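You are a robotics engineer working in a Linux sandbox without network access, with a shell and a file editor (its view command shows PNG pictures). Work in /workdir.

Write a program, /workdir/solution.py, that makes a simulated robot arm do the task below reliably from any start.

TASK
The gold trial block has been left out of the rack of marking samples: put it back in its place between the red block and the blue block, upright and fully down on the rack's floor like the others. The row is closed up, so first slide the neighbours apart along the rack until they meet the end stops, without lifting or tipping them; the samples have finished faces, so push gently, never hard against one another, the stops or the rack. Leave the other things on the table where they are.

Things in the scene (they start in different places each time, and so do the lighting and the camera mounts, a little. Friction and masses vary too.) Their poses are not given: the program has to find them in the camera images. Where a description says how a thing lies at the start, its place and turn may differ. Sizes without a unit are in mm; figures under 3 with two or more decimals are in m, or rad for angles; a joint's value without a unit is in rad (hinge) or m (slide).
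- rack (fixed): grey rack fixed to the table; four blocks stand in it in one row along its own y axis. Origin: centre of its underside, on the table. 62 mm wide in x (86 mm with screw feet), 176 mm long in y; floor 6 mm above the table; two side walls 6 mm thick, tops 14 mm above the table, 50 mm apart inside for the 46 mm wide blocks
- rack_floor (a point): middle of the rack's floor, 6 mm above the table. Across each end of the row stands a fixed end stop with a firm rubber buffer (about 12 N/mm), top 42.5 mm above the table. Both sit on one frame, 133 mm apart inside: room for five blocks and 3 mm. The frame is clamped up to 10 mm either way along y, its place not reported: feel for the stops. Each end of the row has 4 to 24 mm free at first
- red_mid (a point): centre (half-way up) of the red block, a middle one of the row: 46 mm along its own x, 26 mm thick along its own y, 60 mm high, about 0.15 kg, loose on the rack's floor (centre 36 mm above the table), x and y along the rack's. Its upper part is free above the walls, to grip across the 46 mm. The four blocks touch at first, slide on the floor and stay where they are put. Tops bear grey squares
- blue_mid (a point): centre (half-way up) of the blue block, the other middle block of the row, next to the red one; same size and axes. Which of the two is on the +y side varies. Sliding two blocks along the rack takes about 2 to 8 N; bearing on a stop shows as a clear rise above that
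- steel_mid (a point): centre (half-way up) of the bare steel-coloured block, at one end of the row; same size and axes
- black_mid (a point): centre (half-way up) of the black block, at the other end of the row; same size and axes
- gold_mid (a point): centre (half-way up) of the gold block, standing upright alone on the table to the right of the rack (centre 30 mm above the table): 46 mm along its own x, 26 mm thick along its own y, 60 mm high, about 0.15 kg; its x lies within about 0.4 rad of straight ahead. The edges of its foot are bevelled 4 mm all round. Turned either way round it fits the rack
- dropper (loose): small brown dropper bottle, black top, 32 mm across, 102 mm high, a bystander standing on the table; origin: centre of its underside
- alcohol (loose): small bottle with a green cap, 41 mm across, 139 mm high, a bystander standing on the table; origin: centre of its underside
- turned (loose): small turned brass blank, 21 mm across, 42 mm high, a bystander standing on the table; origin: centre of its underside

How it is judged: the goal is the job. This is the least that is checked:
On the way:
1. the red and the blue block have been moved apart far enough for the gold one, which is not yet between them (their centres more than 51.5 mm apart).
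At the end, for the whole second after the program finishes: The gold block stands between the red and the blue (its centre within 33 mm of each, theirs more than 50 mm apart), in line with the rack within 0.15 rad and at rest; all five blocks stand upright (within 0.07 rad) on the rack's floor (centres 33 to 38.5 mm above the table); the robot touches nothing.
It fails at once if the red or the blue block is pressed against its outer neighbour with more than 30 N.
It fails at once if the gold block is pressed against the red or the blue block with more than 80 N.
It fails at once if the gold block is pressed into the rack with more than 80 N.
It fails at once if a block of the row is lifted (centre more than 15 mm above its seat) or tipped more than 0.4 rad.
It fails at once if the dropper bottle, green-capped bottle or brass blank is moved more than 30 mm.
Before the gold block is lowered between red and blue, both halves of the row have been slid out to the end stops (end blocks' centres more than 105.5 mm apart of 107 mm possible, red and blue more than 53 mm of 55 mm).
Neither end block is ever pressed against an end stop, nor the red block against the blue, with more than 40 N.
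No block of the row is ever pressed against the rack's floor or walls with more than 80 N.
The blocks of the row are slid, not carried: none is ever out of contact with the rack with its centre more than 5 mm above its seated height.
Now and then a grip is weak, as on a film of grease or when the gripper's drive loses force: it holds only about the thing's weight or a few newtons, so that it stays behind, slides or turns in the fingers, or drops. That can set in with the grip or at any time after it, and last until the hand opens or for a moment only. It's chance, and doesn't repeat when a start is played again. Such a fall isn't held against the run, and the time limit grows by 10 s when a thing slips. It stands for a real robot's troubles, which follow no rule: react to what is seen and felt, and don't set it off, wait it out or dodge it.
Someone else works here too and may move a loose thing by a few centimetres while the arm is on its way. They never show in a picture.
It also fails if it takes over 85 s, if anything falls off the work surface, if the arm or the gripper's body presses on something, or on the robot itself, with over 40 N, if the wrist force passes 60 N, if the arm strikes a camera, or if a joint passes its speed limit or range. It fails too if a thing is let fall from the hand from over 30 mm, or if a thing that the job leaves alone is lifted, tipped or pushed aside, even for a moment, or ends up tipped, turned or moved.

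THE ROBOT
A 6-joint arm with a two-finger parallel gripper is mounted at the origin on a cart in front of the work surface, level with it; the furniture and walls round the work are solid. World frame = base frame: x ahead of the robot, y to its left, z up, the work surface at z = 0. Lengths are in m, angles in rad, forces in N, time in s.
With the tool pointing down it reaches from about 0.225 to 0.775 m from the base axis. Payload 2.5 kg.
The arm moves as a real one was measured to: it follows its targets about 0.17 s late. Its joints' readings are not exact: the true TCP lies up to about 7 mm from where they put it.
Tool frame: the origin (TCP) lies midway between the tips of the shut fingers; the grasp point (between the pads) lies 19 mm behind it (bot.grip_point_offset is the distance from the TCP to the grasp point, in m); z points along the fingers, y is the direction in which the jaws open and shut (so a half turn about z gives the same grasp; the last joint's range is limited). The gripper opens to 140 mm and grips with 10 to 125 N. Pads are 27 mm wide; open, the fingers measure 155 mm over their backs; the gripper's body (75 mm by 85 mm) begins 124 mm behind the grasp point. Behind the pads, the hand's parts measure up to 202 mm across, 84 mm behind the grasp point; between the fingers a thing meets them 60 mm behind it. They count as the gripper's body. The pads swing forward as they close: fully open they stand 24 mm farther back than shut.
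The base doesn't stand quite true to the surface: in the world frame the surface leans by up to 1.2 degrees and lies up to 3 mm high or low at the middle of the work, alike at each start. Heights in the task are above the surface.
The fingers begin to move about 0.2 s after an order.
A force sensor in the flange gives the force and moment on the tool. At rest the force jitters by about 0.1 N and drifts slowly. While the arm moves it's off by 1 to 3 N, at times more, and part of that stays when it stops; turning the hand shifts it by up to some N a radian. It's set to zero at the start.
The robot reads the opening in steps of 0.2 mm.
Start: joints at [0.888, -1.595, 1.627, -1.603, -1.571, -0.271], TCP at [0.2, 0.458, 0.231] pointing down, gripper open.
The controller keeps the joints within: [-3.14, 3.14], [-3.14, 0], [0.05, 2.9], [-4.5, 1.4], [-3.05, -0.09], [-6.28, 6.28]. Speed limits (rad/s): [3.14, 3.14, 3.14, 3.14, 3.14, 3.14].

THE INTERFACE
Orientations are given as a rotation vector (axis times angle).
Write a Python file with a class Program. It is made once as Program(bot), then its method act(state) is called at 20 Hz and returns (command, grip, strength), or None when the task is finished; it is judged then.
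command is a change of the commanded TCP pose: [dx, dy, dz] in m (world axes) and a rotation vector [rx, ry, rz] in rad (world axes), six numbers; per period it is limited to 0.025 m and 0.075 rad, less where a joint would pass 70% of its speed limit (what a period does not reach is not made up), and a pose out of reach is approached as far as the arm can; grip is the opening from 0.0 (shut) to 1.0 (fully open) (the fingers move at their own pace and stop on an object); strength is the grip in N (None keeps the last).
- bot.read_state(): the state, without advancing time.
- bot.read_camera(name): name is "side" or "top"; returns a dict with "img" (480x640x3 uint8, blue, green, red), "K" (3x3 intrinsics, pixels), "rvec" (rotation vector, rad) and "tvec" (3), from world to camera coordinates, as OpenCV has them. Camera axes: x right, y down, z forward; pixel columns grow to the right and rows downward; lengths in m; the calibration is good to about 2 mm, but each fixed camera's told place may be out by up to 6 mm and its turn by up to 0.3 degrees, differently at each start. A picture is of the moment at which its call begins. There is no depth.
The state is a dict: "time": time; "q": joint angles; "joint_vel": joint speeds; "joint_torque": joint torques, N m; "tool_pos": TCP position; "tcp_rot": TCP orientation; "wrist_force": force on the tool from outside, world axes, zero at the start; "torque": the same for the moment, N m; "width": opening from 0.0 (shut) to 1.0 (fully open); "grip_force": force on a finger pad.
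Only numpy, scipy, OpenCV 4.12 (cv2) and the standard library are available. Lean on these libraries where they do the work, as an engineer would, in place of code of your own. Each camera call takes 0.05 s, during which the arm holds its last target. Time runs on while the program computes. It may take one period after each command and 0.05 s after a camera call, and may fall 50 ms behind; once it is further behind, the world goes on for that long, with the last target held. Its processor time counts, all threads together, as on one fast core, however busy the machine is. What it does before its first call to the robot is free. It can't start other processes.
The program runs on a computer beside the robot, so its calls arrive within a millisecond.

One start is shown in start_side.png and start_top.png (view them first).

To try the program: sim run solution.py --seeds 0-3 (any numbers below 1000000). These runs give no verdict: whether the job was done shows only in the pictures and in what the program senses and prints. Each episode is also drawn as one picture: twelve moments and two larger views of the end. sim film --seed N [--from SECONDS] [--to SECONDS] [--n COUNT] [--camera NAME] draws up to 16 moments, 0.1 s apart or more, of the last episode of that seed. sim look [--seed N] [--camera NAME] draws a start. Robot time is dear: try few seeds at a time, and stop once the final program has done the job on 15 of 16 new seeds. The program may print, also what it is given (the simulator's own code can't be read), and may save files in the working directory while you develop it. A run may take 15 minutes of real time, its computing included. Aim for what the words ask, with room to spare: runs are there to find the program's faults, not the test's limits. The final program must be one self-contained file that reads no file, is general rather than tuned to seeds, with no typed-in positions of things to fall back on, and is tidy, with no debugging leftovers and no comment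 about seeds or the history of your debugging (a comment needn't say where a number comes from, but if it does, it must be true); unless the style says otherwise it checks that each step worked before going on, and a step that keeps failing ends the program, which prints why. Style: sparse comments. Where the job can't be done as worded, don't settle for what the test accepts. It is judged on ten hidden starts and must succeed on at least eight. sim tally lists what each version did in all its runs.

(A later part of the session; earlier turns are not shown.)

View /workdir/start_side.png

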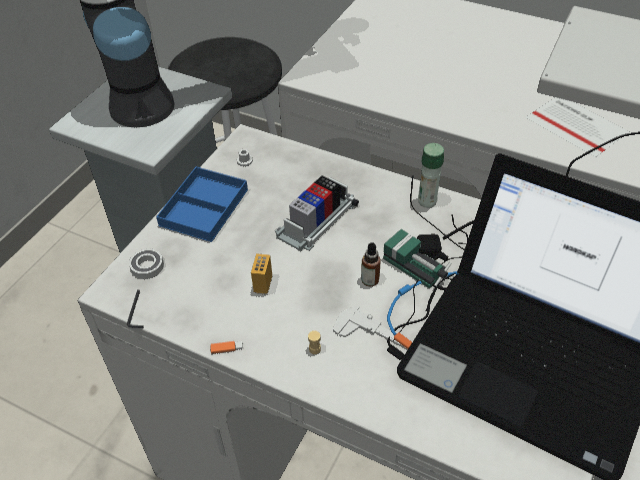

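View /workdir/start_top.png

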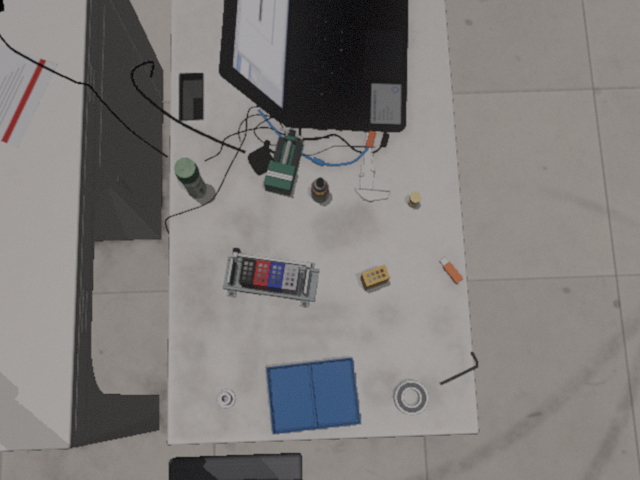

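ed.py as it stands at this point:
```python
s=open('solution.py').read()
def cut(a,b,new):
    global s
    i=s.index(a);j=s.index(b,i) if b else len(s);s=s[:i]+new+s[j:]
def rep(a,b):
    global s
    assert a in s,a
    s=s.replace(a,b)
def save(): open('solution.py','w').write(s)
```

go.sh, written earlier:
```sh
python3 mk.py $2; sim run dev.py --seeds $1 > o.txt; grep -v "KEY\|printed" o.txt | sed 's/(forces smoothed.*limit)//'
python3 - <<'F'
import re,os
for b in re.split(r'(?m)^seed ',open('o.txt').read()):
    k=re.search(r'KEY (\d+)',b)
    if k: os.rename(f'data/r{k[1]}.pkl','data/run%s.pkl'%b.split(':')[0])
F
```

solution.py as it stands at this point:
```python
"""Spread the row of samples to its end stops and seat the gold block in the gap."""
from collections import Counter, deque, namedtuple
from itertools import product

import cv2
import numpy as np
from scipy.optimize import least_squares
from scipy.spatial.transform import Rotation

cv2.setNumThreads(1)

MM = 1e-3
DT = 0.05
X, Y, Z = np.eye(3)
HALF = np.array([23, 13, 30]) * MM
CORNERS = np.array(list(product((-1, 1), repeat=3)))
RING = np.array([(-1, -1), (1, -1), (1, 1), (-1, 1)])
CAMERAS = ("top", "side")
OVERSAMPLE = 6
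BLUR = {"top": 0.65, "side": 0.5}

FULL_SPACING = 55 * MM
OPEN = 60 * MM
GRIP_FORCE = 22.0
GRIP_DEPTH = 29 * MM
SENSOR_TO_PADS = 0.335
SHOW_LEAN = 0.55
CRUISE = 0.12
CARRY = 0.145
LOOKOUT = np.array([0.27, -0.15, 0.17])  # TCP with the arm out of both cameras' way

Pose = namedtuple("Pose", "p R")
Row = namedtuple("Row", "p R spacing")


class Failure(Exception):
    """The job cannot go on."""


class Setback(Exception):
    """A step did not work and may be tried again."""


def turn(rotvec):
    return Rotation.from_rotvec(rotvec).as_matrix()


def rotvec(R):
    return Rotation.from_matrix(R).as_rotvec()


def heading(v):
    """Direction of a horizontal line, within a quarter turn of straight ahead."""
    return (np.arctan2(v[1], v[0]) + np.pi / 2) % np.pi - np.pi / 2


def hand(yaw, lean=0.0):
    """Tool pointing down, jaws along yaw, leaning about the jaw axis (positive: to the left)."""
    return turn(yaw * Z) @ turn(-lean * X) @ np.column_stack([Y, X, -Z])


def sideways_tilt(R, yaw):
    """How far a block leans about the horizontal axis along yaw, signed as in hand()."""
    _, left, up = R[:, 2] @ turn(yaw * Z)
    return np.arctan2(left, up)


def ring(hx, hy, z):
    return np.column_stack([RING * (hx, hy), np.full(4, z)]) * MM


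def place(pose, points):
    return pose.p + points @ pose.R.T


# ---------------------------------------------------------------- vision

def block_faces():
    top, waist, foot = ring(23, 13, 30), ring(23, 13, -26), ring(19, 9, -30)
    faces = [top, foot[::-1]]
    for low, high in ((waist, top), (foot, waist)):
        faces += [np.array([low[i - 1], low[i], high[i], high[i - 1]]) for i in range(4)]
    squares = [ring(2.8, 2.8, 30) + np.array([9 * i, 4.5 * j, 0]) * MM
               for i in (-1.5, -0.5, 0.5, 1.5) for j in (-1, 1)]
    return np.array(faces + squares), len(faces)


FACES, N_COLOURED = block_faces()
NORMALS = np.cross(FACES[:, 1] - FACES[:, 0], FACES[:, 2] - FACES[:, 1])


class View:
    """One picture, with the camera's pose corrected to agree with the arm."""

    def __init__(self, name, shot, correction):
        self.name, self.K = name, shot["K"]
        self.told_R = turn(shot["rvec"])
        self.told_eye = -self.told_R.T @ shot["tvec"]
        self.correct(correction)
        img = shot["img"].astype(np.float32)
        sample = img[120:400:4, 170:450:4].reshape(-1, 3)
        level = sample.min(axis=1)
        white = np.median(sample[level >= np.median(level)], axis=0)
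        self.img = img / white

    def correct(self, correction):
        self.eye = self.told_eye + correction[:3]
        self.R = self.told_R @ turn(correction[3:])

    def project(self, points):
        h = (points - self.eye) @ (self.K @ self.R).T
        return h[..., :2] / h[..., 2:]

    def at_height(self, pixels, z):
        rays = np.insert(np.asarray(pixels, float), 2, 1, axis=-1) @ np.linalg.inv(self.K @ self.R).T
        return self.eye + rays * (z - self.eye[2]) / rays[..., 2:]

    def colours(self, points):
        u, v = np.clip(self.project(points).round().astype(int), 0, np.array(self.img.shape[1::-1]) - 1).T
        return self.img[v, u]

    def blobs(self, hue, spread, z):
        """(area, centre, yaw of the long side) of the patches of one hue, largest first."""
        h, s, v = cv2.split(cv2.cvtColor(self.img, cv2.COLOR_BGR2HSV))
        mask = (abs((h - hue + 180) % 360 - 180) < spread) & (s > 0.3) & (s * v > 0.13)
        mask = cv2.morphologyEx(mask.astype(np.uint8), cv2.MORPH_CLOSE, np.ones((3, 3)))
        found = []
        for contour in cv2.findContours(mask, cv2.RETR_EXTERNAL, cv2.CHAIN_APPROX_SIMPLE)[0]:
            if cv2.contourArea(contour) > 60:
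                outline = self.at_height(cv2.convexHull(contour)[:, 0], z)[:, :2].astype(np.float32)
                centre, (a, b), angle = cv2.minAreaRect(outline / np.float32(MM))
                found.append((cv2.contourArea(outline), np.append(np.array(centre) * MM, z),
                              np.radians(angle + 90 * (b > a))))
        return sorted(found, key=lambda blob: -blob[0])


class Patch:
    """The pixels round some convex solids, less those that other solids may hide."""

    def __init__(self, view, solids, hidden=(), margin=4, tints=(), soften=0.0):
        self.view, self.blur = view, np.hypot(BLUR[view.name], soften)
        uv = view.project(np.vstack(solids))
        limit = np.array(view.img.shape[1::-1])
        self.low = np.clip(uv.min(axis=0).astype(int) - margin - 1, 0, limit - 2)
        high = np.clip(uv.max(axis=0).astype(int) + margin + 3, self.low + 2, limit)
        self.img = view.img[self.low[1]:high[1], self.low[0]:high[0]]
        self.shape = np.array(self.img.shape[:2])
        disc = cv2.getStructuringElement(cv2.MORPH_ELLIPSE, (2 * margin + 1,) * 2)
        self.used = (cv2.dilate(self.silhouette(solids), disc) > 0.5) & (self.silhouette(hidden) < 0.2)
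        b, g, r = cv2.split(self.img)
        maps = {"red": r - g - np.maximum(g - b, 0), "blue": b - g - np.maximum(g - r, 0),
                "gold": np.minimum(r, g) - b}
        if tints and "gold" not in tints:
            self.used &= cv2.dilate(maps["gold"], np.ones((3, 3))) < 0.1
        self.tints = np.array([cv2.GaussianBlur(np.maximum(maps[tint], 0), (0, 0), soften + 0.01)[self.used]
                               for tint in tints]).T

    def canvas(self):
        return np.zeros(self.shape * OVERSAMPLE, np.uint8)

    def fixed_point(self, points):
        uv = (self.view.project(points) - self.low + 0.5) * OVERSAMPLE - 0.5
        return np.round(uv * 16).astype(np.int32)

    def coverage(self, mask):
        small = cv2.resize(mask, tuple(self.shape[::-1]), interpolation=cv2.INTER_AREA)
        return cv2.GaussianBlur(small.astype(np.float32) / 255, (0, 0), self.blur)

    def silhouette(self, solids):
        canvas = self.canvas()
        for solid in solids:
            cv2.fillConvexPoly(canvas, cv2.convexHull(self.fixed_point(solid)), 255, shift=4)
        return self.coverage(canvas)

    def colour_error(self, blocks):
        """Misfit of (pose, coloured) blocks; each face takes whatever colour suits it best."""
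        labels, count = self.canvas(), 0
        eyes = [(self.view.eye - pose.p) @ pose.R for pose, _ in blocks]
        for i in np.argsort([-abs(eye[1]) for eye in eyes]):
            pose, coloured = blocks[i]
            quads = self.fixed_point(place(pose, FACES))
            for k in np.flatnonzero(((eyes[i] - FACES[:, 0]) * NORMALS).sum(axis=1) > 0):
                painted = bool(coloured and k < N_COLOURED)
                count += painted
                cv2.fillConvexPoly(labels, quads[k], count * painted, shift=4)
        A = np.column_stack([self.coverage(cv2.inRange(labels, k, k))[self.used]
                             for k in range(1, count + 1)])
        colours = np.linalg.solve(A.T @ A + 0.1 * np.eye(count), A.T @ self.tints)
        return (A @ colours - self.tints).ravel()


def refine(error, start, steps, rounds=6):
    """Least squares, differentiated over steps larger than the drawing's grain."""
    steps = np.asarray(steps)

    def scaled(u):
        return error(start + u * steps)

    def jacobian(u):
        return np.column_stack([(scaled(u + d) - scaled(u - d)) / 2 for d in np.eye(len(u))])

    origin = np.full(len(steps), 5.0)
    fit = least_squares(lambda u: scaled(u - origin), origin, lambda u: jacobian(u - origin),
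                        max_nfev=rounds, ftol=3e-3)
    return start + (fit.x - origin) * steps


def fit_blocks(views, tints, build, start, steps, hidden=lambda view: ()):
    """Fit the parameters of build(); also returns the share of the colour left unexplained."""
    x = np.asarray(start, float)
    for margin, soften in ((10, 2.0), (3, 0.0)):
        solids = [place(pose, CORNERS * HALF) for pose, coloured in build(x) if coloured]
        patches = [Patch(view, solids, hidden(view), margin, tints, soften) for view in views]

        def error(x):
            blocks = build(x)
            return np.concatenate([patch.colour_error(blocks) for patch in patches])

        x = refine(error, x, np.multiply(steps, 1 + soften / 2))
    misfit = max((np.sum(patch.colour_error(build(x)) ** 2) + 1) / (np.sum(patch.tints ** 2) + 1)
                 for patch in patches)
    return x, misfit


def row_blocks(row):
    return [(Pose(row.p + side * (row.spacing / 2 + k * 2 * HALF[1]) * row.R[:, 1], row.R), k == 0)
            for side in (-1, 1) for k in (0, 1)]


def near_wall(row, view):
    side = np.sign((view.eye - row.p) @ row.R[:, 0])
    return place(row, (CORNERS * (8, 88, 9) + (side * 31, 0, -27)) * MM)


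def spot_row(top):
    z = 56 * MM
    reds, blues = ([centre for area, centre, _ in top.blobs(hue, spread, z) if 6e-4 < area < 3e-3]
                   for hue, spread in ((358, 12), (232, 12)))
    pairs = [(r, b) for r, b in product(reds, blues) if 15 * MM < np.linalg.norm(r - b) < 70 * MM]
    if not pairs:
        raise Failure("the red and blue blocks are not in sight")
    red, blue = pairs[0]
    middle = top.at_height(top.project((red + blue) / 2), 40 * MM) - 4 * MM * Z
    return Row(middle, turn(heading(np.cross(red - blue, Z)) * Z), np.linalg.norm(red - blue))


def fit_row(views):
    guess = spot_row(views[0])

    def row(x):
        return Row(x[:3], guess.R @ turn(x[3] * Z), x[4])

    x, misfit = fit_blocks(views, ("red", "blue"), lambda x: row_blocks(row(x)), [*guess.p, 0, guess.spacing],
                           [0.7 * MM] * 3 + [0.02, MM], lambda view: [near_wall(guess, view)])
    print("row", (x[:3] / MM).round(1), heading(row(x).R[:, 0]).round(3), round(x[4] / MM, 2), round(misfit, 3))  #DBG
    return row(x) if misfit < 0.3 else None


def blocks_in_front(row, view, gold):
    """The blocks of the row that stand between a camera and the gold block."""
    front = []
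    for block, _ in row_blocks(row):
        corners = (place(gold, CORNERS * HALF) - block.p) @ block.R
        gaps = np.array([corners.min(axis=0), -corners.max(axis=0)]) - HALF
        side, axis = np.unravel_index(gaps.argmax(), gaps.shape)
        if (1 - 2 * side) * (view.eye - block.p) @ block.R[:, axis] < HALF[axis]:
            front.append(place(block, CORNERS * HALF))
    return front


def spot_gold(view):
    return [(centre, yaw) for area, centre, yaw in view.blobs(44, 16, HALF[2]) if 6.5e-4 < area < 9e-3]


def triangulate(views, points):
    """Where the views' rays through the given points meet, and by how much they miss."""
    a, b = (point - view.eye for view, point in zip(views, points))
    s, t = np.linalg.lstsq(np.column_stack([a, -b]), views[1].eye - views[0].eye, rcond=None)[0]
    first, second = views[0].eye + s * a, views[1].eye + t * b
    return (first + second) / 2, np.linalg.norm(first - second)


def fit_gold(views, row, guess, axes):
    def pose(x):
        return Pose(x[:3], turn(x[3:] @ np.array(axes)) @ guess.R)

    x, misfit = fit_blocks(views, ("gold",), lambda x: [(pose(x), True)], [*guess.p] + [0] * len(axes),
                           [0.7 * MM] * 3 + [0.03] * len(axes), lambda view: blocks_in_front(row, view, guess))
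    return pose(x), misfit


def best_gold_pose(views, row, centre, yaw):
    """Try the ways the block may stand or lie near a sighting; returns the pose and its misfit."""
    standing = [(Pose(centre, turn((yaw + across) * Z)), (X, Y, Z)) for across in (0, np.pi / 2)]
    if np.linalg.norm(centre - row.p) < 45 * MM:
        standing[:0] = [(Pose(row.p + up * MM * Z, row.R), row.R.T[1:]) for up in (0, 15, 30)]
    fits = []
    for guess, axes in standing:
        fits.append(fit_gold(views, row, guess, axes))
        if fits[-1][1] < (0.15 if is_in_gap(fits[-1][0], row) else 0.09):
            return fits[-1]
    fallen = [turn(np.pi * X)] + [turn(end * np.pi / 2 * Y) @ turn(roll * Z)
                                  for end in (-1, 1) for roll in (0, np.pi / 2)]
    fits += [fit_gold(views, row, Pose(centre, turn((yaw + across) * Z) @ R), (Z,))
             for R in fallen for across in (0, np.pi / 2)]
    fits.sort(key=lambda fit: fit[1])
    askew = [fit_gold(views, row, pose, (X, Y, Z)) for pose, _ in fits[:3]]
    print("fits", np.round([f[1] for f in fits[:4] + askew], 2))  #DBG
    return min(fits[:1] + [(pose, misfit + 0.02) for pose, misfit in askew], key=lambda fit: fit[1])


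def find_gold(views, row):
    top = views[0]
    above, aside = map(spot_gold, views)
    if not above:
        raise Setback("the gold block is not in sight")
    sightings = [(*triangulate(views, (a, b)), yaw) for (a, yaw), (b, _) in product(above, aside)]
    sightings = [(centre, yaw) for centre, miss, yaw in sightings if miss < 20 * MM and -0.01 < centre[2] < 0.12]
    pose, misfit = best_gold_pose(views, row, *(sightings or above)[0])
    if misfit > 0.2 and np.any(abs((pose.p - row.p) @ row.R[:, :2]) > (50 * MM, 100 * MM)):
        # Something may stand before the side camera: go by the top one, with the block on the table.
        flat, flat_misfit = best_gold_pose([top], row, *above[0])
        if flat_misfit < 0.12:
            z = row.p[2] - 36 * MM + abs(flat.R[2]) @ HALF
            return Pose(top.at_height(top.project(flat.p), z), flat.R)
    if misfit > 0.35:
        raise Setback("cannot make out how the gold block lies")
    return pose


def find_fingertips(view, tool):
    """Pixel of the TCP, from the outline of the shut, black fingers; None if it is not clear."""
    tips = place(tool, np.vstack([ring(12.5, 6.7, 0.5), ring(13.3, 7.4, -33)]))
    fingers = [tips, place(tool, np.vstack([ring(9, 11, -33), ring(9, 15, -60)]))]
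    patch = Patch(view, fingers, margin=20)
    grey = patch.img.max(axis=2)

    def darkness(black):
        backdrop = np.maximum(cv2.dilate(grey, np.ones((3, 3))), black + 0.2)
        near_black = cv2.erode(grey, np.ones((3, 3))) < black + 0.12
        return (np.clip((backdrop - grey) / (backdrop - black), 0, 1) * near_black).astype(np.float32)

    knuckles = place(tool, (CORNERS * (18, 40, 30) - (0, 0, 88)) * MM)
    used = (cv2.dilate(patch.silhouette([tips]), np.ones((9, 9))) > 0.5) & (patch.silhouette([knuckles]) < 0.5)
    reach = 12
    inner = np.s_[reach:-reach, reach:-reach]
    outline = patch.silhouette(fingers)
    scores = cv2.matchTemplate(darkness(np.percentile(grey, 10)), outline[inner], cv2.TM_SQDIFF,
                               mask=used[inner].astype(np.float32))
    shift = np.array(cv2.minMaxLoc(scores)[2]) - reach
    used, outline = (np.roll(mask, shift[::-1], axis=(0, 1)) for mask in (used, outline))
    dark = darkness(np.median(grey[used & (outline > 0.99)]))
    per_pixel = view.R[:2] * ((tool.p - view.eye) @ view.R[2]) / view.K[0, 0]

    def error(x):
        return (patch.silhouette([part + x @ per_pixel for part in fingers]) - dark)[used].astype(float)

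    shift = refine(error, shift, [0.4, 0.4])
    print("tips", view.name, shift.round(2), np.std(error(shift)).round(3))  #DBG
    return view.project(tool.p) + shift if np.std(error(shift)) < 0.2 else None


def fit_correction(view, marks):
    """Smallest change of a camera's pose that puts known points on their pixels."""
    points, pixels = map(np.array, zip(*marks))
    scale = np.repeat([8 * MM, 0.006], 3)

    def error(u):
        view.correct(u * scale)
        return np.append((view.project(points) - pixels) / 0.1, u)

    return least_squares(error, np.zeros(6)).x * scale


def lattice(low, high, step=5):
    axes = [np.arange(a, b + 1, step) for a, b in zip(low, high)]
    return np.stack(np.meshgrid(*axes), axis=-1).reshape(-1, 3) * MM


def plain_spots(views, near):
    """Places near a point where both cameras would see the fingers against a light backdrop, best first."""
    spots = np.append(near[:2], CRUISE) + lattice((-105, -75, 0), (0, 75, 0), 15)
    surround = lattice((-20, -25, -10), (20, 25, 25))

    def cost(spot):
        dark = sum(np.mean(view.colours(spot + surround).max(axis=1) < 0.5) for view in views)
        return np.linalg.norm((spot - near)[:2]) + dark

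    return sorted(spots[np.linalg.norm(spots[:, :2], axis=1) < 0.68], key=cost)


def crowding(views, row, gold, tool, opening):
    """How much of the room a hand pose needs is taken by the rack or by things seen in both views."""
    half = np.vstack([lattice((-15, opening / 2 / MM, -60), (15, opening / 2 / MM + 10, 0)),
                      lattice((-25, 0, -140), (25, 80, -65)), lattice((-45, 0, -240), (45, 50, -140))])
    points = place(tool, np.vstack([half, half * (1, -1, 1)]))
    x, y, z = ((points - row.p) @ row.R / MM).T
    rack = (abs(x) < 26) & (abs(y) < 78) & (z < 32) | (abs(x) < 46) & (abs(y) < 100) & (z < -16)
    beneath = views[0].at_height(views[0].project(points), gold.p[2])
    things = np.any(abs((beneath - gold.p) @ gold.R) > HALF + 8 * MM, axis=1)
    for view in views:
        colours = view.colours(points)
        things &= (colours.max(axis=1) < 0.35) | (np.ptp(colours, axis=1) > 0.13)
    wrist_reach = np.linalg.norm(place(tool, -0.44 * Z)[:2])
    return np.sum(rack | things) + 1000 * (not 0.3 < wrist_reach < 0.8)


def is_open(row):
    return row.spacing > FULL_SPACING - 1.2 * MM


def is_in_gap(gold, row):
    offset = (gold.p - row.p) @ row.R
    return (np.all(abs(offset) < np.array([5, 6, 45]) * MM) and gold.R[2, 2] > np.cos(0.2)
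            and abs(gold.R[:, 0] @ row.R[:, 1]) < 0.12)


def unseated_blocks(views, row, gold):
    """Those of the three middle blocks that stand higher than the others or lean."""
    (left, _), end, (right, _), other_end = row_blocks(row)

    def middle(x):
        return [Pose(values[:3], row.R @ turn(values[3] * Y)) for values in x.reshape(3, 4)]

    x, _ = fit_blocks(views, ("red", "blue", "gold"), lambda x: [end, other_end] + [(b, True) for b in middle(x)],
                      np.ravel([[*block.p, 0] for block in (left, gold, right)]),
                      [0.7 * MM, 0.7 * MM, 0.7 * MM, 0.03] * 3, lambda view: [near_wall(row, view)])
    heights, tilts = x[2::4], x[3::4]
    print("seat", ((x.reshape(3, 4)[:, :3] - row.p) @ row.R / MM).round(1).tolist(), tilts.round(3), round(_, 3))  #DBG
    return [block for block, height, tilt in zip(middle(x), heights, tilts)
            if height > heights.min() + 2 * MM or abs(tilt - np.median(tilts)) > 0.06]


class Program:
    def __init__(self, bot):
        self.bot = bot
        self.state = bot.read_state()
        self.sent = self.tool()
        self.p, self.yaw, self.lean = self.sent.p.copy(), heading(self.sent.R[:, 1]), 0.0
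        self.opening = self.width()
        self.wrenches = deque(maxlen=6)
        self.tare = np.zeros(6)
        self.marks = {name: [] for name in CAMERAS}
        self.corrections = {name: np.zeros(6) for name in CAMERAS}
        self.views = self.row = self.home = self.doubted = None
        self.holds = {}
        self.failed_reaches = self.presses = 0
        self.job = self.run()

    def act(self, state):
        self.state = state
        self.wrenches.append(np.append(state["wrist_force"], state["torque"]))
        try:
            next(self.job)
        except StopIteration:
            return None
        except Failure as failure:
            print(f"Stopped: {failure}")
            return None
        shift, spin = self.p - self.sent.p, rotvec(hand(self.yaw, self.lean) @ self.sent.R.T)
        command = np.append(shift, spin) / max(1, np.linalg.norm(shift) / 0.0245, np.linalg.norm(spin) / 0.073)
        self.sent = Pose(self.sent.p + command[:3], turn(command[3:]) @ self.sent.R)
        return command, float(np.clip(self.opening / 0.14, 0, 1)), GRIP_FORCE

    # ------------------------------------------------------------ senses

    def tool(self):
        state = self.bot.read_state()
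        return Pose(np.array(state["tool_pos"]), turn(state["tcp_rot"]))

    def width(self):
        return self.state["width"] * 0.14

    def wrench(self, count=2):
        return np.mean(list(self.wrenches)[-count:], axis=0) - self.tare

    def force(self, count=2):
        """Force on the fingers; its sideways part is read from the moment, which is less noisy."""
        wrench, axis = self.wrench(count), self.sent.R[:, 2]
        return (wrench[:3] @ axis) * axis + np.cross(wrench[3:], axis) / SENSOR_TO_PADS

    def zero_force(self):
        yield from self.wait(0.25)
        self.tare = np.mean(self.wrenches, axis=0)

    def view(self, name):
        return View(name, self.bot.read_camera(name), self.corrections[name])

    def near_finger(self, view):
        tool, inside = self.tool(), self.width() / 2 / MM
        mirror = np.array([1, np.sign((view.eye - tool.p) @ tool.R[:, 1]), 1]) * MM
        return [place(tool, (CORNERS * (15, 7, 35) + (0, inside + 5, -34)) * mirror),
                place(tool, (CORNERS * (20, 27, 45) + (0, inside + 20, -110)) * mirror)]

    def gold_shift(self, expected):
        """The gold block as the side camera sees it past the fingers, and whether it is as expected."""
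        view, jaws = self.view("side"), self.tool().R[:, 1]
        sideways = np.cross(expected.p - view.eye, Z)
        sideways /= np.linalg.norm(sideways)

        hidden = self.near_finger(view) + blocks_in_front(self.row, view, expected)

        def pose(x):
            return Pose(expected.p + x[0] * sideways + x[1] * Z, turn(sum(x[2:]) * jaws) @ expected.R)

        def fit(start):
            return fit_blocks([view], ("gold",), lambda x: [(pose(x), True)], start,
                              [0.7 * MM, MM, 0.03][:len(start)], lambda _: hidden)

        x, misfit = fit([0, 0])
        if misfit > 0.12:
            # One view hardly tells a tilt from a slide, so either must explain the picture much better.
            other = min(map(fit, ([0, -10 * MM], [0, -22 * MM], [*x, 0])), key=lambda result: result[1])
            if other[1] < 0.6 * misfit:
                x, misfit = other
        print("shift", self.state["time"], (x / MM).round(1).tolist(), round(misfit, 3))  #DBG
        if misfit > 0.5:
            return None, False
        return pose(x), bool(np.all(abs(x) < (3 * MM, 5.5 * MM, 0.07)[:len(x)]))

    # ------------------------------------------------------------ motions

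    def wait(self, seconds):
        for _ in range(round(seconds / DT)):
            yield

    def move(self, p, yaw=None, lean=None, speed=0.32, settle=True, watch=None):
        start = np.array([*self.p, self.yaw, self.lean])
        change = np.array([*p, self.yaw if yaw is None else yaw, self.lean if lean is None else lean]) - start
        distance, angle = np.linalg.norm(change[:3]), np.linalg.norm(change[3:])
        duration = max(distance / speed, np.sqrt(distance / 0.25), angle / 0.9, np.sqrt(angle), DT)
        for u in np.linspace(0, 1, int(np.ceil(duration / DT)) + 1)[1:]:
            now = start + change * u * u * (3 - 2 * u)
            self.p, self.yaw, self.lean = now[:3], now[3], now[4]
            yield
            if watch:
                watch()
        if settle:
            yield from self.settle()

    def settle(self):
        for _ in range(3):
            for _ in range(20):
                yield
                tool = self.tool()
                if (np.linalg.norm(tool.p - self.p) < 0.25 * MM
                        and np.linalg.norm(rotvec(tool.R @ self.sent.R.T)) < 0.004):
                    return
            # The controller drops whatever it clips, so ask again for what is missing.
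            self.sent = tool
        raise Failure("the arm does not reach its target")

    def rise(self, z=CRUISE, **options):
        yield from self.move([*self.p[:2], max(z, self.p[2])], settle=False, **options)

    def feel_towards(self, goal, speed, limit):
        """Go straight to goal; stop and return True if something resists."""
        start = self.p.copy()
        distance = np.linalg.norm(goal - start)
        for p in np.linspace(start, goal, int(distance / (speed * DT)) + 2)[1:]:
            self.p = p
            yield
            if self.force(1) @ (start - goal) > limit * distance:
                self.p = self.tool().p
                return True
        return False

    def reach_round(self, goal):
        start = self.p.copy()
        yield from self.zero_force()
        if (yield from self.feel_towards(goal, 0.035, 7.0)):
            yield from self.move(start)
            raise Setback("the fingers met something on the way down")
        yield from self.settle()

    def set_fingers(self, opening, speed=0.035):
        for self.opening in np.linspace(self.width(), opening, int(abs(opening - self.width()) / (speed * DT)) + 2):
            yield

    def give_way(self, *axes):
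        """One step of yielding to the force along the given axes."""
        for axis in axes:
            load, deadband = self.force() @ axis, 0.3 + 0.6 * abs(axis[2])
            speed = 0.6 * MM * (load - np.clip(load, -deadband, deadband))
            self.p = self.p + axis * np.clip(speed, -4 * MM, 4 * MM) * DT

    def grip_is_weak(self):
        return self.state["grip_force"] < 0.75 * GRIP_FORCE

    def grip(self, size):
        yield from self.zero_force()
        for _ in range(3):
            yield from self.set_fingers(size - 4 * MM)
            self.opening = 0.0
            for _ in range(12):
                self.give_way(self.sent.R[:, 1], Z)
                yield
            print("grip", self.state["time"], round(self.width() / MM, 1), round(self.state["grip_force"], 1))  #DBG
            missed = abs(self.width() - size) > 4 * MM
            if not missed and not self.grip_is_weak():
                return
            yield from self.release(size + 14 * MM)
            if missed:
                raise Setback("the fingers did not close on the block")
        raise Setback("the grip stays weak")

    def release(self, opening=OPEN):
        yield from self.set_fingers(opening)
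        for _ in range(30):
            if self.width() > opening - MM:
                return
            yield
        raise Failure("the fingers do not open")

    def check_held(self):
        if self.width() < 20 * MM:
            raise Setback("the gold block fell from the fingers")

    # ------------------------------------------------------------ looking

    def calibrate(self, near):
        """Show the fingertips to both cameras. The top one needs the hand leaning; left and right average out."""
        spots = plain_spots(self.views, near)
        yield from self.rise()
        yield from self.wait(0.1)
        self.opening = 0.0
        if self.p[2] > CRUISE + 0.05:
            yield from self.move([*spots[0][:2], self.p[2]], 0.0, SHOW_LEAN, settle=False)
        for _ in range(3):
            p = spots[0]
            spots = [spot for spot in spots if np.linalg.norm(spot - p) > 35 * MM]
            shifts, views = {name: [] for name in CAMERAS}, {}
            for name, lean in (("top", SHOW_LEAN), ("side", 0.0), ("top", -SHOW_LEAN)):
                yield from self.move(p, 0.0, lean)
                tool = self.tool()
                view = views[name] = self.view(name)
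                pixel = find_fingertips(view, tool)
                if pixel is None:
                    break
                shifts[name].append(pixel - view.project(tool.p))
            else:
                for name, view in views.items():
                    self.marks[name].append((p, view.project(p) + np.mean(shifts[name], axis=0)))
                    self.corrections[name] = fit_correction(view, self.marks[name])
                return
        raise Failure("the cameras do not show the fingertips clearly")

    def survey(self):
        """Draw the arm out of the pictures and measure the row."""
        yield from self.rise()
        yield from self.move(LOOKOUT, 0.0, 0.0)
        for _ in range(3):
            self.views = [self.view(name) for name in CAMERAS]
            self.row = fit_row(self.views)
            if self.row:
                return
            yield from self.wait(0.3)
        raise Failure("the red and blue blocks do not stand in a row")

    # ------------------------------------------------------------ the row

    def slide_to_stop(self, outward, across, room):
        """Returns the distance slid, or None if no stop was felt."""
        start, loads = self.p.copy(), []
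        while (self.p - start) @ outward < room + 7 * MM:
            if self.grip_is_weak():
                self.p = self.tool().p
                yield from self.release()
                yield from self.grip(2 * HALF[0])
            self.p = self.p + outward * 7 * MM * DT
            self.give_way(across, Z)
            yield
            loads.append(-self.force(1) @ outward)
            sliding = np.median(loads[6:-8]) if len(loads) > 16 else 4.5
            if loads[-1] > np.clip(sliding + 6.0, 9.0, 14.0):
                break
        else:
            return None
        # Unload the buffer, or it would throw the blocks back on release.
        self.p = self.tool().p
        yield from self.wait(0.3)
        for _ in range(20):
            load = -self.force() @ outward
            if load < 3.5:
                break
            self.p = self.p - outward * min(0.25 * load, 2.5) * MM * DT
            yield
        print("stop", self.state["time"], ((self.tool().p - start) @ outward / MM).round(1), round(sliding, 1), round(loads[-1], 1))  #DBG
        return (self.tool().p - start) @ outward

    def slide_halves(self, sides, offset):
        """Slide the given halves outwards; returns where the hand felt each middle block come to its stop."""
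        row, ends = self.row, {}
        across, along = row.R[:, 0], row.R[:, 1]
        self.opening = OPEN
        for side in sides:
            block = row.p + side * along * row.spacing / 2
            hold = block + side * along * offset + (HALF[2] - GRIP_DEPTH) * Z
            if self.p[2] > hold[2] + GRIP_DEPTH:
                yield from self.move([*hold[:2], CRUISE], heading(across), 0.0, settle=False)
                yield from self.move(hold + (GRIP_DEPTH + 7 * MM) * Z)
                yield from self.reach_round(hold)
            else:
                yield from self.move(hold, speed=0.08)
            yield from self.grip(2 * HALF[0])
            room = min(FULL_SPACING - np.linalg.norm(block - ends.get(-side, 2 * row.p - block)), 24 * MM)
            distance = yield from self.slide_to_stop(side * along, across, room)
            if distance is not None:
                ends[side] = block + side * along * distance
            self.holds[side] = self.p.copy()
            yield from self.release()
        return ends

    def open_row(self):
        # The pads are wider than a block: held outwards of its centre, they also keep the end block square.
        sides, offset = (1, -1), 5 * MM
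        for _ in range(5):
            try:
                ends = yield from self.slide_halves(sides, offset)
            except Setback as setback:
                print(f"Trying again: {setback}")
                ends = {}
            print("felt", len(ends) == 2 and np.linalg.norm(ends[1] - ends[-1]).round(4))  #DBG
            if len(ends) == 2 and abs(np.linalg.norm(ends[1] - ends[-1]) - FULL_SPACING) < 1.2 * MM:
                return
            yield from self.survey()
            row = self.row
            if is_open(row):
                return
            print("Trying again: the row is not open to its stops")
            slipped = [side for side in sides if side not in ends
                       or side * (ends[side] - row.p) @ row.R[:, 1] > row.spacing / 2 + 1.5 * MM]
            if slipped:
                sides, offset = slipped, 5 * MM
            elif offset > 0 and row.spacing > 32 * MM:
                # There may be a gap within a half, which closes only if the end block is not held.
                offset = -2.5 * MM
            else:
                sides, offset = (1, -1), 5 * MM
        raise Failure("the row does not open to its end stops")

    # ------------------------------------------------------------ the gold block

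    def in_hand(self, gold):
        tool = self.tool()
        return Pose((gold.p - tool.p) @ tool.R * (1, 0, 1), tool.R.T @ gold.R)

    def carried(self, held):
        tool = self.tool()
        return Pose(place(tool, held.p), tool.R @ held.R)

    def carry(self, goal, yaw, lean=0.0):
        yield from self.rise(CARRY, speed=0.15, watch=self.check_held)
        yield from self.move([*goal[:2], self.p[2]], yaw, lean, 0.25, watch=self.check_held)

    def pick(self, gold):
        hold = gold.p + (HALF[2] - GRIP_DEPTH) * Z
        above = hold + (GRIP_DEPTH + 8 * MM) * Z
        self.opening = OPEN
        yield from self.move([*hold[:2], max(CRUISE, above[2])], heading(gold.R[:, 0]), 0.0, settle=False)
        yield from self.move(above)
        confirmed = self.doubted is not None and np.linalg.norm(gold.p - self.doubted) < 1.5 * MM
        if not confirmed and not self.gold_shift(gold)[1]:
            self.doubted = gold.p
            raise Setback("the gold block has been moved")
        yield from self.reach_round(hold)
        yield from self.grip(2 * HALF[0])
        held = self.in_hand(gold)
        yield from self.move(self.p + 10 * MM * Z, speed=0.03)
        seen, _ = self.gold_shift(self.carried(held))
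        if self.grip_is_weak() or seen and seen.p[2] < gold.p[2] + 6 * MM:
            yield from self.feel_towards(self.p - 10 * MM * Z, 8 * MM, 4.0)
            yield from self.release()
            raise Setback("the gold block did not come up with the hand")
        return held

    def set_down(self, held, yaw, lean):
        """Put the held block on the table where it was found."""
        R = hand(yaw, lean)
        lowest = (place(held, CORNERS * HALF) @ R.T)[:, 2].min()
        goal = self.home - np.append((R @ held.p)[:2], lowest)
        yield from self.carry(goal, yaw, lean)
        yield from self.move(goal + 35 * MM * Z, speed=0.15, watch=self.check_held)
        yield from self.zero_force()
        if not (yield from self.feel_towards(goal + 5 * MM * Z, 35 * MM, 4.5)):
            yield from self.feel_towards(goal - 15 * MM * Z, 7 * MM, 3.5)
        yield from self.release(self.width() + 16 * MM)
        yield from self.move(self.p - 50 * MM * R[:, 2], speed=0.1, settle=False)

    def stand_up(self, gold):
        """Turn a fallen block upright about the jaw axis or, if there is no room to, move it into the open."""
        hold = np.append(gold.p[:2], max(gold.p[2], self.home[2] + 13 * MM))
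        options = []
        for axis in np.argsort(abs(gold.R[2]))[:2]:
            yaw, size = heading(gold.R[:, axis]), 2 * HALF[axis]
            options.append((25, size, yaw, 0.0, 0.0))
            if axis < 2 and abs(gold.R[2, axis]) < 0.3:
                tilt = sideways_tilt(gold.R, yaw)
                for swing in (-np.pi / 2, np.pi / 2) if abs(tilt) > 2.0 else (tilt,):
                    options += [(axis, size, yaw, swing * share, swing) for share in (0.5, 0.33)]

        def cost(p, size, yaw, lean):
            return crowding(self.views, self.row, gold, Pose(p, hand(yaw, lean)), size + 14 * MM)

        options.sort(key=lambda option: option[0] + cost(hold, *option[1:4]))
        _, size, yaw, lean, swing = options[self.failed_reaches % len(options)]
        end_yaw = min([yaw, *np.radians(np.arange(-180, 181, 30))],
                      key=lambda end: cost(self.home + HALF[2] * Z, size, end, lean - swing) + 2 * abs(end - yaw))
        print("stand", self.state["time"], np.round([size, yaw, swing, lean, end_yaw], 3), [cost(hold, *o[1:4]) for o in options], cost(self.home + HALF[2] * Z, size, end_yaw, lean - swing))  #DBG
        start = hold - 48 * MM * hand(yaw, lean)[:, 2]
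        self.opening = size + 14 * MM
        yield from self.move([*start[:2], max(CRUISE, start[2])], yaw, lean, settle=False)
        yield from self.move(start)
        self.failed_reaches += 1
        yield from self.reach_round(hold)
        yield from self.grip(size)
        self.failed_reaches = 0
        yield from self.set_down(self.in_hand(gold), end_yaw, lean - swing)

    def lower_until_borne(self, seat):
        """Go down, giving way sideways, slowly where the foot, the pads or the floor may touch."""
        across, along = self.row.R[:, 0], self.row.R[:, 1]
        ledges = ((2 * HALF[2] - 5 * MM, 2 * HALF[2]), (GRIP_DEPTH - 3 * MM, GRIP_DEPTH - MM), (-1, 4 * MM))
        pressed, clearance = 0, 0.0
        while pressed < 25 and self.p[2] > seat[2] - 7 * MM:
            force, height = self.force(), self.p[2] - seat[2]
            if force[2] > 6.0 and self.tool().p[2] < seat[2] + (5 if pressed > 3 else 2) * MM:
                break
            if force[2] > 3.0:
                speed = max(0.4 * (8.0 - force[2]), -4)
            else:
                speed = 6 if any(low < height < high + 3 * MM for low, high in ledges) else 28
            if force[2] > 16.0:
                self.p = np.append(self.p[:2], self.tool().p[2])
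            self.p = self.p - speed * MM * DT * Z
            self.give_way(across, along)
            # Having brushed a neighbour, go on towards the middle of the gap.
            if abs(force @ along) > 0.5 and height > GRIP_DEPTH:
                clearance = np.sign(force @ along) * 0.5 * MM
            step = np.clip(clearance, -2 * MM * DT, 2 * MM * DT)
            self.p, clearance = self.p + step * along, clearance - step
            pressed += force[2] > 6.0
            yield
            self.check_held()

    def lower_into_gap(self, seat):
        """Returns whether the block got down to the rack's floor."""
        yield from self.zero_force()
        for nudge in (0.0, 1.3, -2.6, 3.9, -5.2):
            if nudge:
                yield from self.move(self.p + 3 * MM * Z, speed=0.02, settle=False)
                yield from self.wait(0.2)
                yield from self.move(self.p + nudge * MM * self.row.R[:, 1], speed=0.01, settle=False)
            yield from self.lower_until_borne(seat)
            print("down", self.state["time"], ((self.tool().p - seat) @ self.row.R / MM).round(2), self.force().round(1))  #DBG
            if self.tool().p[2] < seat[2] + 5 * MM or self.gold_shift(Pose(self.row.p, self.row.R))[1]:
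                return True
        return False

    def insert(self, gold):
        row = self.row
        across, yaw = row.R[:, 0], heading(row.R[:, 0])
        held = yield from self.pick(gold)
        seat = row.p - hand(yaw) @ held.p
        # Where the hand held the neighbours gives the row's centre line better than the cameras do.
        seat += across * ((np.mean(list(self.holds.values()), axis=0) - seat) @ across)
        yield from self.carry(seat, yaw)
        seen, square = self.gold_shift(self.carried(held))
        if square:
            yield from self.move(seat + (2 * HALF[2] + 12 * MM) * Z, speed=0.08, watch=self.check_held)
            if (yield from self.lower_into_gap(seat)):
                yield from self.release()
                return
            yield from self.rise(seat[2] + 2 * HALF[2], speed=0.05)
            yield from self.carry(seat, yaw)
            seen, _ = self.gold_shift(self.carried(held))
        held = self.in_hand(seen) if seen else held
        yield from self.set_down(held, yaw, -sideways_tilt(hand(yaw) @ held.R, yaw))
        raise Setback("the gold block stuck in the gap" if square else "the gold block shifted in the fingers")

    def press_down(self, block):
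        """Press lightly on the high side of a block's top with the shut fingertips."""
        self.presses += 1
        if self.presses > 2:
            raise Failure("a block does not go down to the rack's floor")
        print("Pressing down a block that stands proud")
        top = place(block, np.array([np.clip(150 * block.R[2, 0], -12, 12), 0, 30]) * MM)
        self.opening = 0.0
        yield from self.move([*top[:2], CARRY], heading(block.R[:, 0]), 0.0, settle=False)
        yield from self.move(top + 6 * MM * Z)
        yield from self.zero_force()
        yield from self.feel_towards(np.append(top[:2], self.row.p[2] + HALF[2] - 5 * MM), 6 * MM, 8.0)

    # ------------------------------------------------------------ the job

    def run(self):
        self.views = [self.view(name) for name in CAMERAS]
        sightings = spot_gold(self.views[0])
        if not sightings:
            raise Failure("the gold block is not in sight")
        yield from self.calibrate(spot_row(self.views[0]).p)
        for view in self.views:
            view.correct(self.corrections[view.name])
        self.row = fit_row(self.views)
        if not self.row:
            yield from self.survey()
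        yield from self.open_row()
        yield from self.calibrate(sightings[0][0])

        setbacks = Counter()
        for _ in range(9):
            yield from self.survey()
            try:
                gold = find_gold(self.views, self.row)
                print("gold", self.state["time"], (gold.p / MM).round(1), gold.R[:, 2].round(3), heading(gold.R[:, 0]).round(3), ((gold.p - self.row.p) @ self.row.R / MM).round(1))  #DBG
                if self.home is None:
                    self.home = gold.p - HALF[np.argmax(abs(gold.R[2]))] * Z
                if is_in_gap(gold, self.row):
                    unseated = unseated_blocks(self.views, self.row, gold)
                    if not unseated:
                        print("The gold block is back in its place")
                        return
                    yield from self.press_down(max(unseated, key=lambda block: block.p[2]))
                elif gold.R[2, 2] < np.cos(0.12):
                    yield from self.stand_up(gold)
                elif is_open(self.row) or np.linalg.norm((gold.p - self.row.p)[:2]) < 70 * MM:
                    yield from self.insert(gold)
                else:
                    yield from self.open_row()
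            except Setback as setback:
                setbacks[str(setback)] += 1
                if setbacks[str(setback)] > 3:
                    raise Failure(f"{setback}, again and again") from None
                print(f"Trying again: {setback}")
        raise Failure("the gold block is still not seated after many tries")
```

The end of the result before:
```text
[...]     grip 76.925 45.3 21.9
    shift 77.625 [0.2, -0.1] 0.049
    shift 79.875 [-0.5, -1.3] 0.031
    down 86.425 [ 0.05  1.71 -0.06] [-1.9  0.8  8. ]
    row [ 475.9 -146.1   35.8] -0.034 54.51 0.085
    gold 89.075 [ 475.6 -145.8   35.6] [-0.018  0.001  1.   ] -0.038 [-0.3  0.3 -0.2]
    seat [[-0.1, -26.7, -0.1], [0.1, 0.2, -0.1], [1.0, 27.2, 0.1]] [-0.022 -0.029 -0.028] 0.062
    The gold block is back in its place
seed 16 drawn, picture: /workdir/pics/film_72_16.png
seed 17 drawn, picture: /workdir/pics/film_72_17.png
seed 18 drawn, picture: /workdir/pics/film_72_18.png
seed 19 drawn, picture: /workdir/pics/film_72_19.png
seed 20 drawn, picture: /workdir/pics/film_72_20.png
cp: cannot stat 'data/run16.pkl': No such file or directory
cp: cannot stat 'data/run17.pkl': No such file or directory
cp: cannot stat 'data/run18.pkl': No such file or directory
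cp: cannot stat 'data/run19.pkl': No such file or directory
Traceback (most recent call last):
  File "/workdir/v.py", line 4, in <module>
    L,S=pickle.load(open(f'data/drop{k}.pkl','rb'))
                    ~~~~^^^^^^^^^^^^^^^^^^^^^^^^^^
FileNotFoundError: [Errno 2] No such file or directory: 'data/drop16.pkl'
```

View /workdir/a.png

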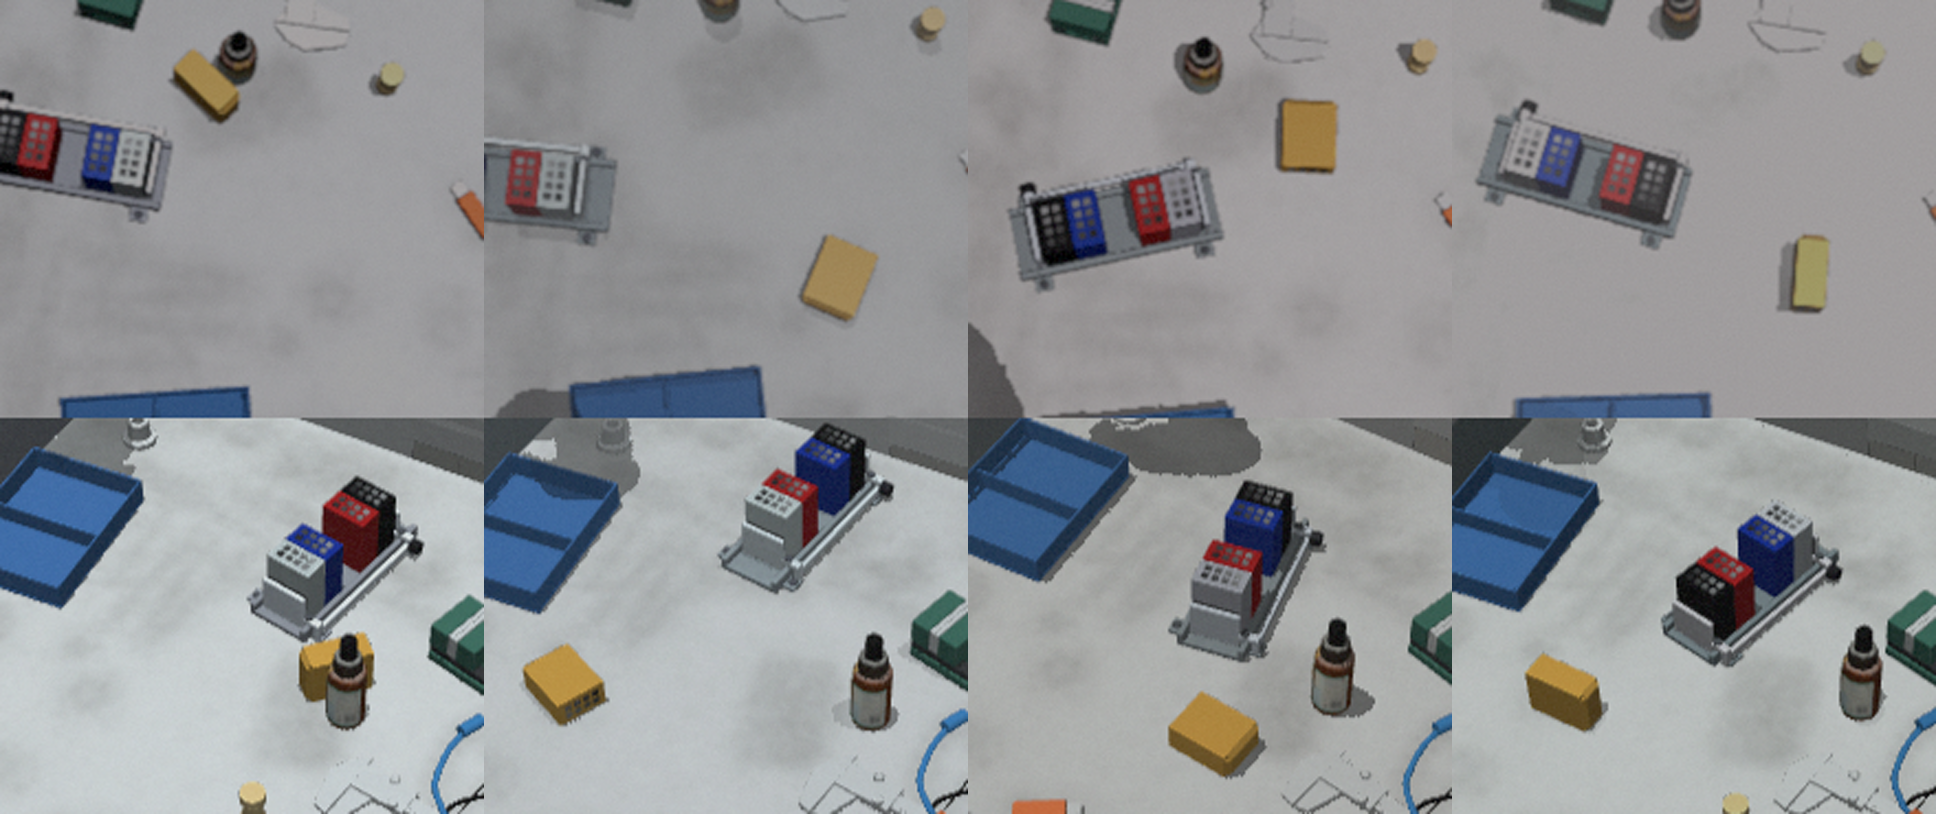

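```bash
cd /workdir; python3 - <<'E'
from ed import *
rep("def crowding(",'''def open_spot(top, row, gold, home):
    """The place on the table near home that lies farthest from the rack and from other things."""
    ground = home + lattice((-200, -200, 0), (200, 200, 0), 8)
    colours = top.colours(ground)
    things = (colours.max(axis=1) < 0.45) | (np.ptp(colours, axis=1) > 0.13)
    things &= np.linalg.norm(ground - top.at_height(top.project(gold.p), home[2]), axis=1) > 48 * MM
    things |= np.all(abs((ground - row.p) @ row.R[:, :2]) < (45 * MM, 95 * MM), axis=1)
    # Towards the rack, that is to the left, the table is known to go on.
    spots = home + lattice((-100, 0, 0), (100, 100, 0), 10)
    room = np.linalg.norm(spots[:, None] - ground[things], axis=2).min(axis=1, initial=0.1)
    return spots[np.argmax(room - 0.3 * abs(np.linalg.norm(spots[:, :2], axis=1) - 0.58))]


def crowding(''')
rep('''    def set_down(self, held, yaw, lean):
        """Put the held block on the table where it was found."""
''','''    def set_down(self, held, spot, yaw, lean):
''')
rep("goal = self.home - np.append","goal = spot - np.append")
rep("self.set_down(held, yaw,","self.set_down(held, open_spot(self.views[0], row, gold, self.home), yaw,\n                                ")
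rep("self.set_down(self.in_hand(gold), end_yaw","self.set_down(self.in_hand(gold), spot, end_yaw")
rep("        options = []\n","        spot = open_spot(self.views[0], self.row, gold, self.home)\n        options = []\n")
rep("            options.append((25, size","            options.append((25 if np.linalg.norm((spot - gold.p)[:2]) > 25 * MM else 2000, size")
cut("        end_yaw = min(","        start = hold - 48",'''        held = Pose((gold.p - hold) @ hand(yaw, lean), hand(yaw, lean).T @ gold.R)

        def end_cost(end):
            # A block left lying is easiest to stand up if its top points sideways.
            top = hand(end, lean - swing) @ held.R[:, 2]
            return cost(spot + HALF[2] * Z, size, end, lean - swing) + 4 * abs(end - yaw) + 20 * abs(top[0])

        end_yaw = min([yaw, *np.radians(np.arange(-180, 181, 30))], key=end_cost)
        print("stand", self.state["time"], np.round([size, yaw, swing, lean, end_yaw], 3), [int(cost(hold, *o[1:4])) for o in options], end_cost(end_yaw), spot)  #DBG
''')
rep("self.set_down(self.in_hand(gold), spot","self.set_down(held, spot")
rep("angle / 0.9,","angle / 0.97,")
rep("Turn a fallen block upright about the jaw axis or, if there is no room to, move it into the open.","Turn a fallen block upright about the jaw axis or, lacking room, move it into the open.")
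save()
E
f(){ grep -v "tips\|stop [0-9]\|row \[\|fits" | awk '/^seed/{p=0;print} /peaks/{print} /DROP/{p=1} p'; }
bash go.sh 12 x2.py | f; bash go.sh 21-23 x3.py | f
```

```text
seed 12: stopped at 85.00 s: out of time (85.0 s, 3.52 s of it while the program computed)
  peaks : {'wrist_N': 10.83, 'joint_speed': 0.58}
    DROP at 34.3333
    Trying again: the gold block fell from the fingers
    gold 37.0833 [ 657.5 -261.8   35.2] [0.653 0.708 0.267] -1.232 [  93.  -108.8   -2.6]
    stand 37.0833 [0.06  0.826 0.    0.    1.571] [223, 344] 2.9804932219707947 [ 0.47740826 -0.3302209   0.00114462]
    grip 44.2917 58.7 22.0
    gold 53.3417 [ 465.6 -327.5   20.9] [0.03 1.   0.  ] 1.541 [ -85.5 -204.7  -16.8]
    stand 53.3417 [ 0.026 -0.03   1.571  0.785  2.618] [0, 0, 0, 0] 10.590374548698255 [ 0.47740826 -0.3302209   0.00114462]
    grip 60.1667 25.3 22.4
    gold 74.1167 [ 477.1 -327.5   29.6] [-0.022  0.005  1.   ] 1.032 [ -74.2 -202.9   -8.2]
    shift 76.325 [-0.1, 0.2] 0.071
    grip 79.475 45.1 22.2
    shift 80.375 [0.7, 0.4] 0.064
    shift 82.825 [-0.8, -1.7] 0.069
seed 12 drawn, picture: /workdir/pics/film_73_12.png
seed 21: stopped at 85.00 s: out of time (85.0 s, 4.01 s of it while the program computed)
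  peaks : {'wrist_N': 14.24, 'joint_speed': 0.56}
    DROP at 37.125
    shift 34.9333 [1.0, 0.0] 0.045
    Trying again: the gold block fell from the fingers
    gold 39.2833 [ 468.  -221.1   31.9] [0.977 0.052 0.208] 0.216 [ 6.   1.7 -4.1]
    stand 39.2833 [0.06  0.053 0.    0.    1.571] [83, 277, 358, 741] 6.069264406339632 [ 0.60010963 -0.35076169  0.00121324]
    grip 46.4 61.7 21.6
    gold 56.05 [ 600.5 -348.8   24.7] [0.004 1.    0.   ] 1.566 [ 129.8 -134.4  -11.2]
    stand 56.05 [ 0.026 -0.004  1.571  0.518 -0.524] [1, 6, 0, 0] 2.076836165144768 [ 0.60010963 -0.35076169  0.00121324]
    grip 63.175 25.1 22.1
    gold 72.725 [ 598.5 -353.    31.8] [-0.   -0.01  1.  ] 1.05 [ 127.5 -138.5   -4.2]
    grip 77.7583 45.3 21.7
    grip 82.5083 45.3 21.7
    felt 0.0552
seed 22: stopped at 64.50 s: the force at the wrist passed 60 N (64.5 s, 6.95 s of it while the program computed)
  peaks : {'wrist_N': 61.4, 'joint_speed': 0.56}
    DROP at 36.0
    shift 34.8167 [-0.9, -1.5] 0.107
    Trying again: the gold block fell from the fingers
    gold 38.1167 [ 496.7 -193.1   35.2] [-0.924 -0.183 -0.336] 0.344 [21.8  1.2 -0.2]
    stand 38.1167 [0.06  0.195 0.    0.    1.571] [183, 342, 812, 2473] 5.501207738282181 [ 0.60903376 -0.23438715  0.00099846]
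    Trying again: the fingers met something on the way down
    gold 45.15 [ 496.7 -193.4   35.2] [-0.922 -0.185 -0.341] 0.329 [21.7  0.9 -0.2]
    stand 45.15 [ 0.026 -1.358  0.     0.     0.   ] [183, 346, 937, 2451] 5.719471168056485 [ 0.60903376 -0.23438715  0.00099846]
    Trying again: the fingers met something on the way down
    gold 52.6917 [ 496.7 -193.4   35.1] [-0.924 -0.187 -0.333] 0.32 [21.5  0.9 -0.3]
    stand 52.6917 [ 0.026 -1.357 -1.911 -0.631  0.   ] [188, 354, 990, 2837] 5.682113213550344 [ 0.60903376 -0.23438715  0.00099846]
    Trying again: the fingers met something on the way down
    gold 60.2 [ 496.5 -193.3   35. ] [-0.924 -0.193 -0.329] 0.308 [19.9  1.1 -0.5]
    stand 60.2 [ 0.026 -1.354 -1.906 -0.953  0.   ] [146, 375, 1040, 2905] 5.626598786921183 [ 0.60903376 -0.23438715  0.00099846]
seed 23: ran (89.7 s, 3.9 s of it while the program computed)
  peaks : {'wrist_N': 14.63, 'joint_speed': 0.66}; upsets: ['gold was moved 27 mm at 3.0 s']
    DROP at 34.1833
    shift 34.5833 [-4.3, 7.9] 0.998
    Trying again: the gold block fell from the fingers
    gold 36.1917 [ 463.9 -158.5   31.3] [-0.909 -0.222 -0.352] 0.29 [-46.2  -0.6  -5.1]
    stand 36.1917 [ 0.026 -1.326  0.     0.     0.   ] [217, 326, 476, 3462] 5.420103160501554 [ 4.70035440e-01 -3.52597402e-01 -2.93706691e-05]
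    grip 43.3333 25.1 21.8
    gold 51.7333 [ 469.7 -344.9   21.5] [-0.009 -1.     0.   ] 1.562 [ -84.8 -182.9  -14.9]
    stand 51.7333 [ 0.026 -0.009 -1.571 -0.518  2.094] [99, 1000, 0, 0] 8.412528178612442 [ 4.70035440e-01 -3.52597402e-01 -2.93706691e-05]
    grip 58.5 25.1 21.4
    gold 70.45 [ 470.8 -352.4   29.3] [-0.023  0.013  1.   ] 0.541 [ -85.7 -190.5   -7.1]
    shift 72.6917 [-0.1, 0.2] 0.052
    grip 75.8417 45.3 21.8
    shift 76.4917 [0.4, 0.2] 0.059
    shift 78.5917 [0.1, -1.2] 0.049
    down 84.9417 [ 0.1  -0.12 -0.16] [-1.4  0.6  7. ]
    gold 87.6417 [ 509.5 -147.8   36.2] [-0.01  -0.003  1.   ] 0.24 [ 0.6 -0.9 -0.2]
    seat [[0.2, -27.4, 0.2], [0.4, -0.9, 0.2], [0.3, 27.4, 0.1]] [-0.006 -0.006 -0.009] 0.055
    The gold block is back in its place
seed 21 drawn, picture: /workdir/pics/film_76_21.png
seed 22 drawn, picture: /workdir/pics/film_76_22.png
seed 23 drawn, picture: /workdir/pics/film_76_23.png
```

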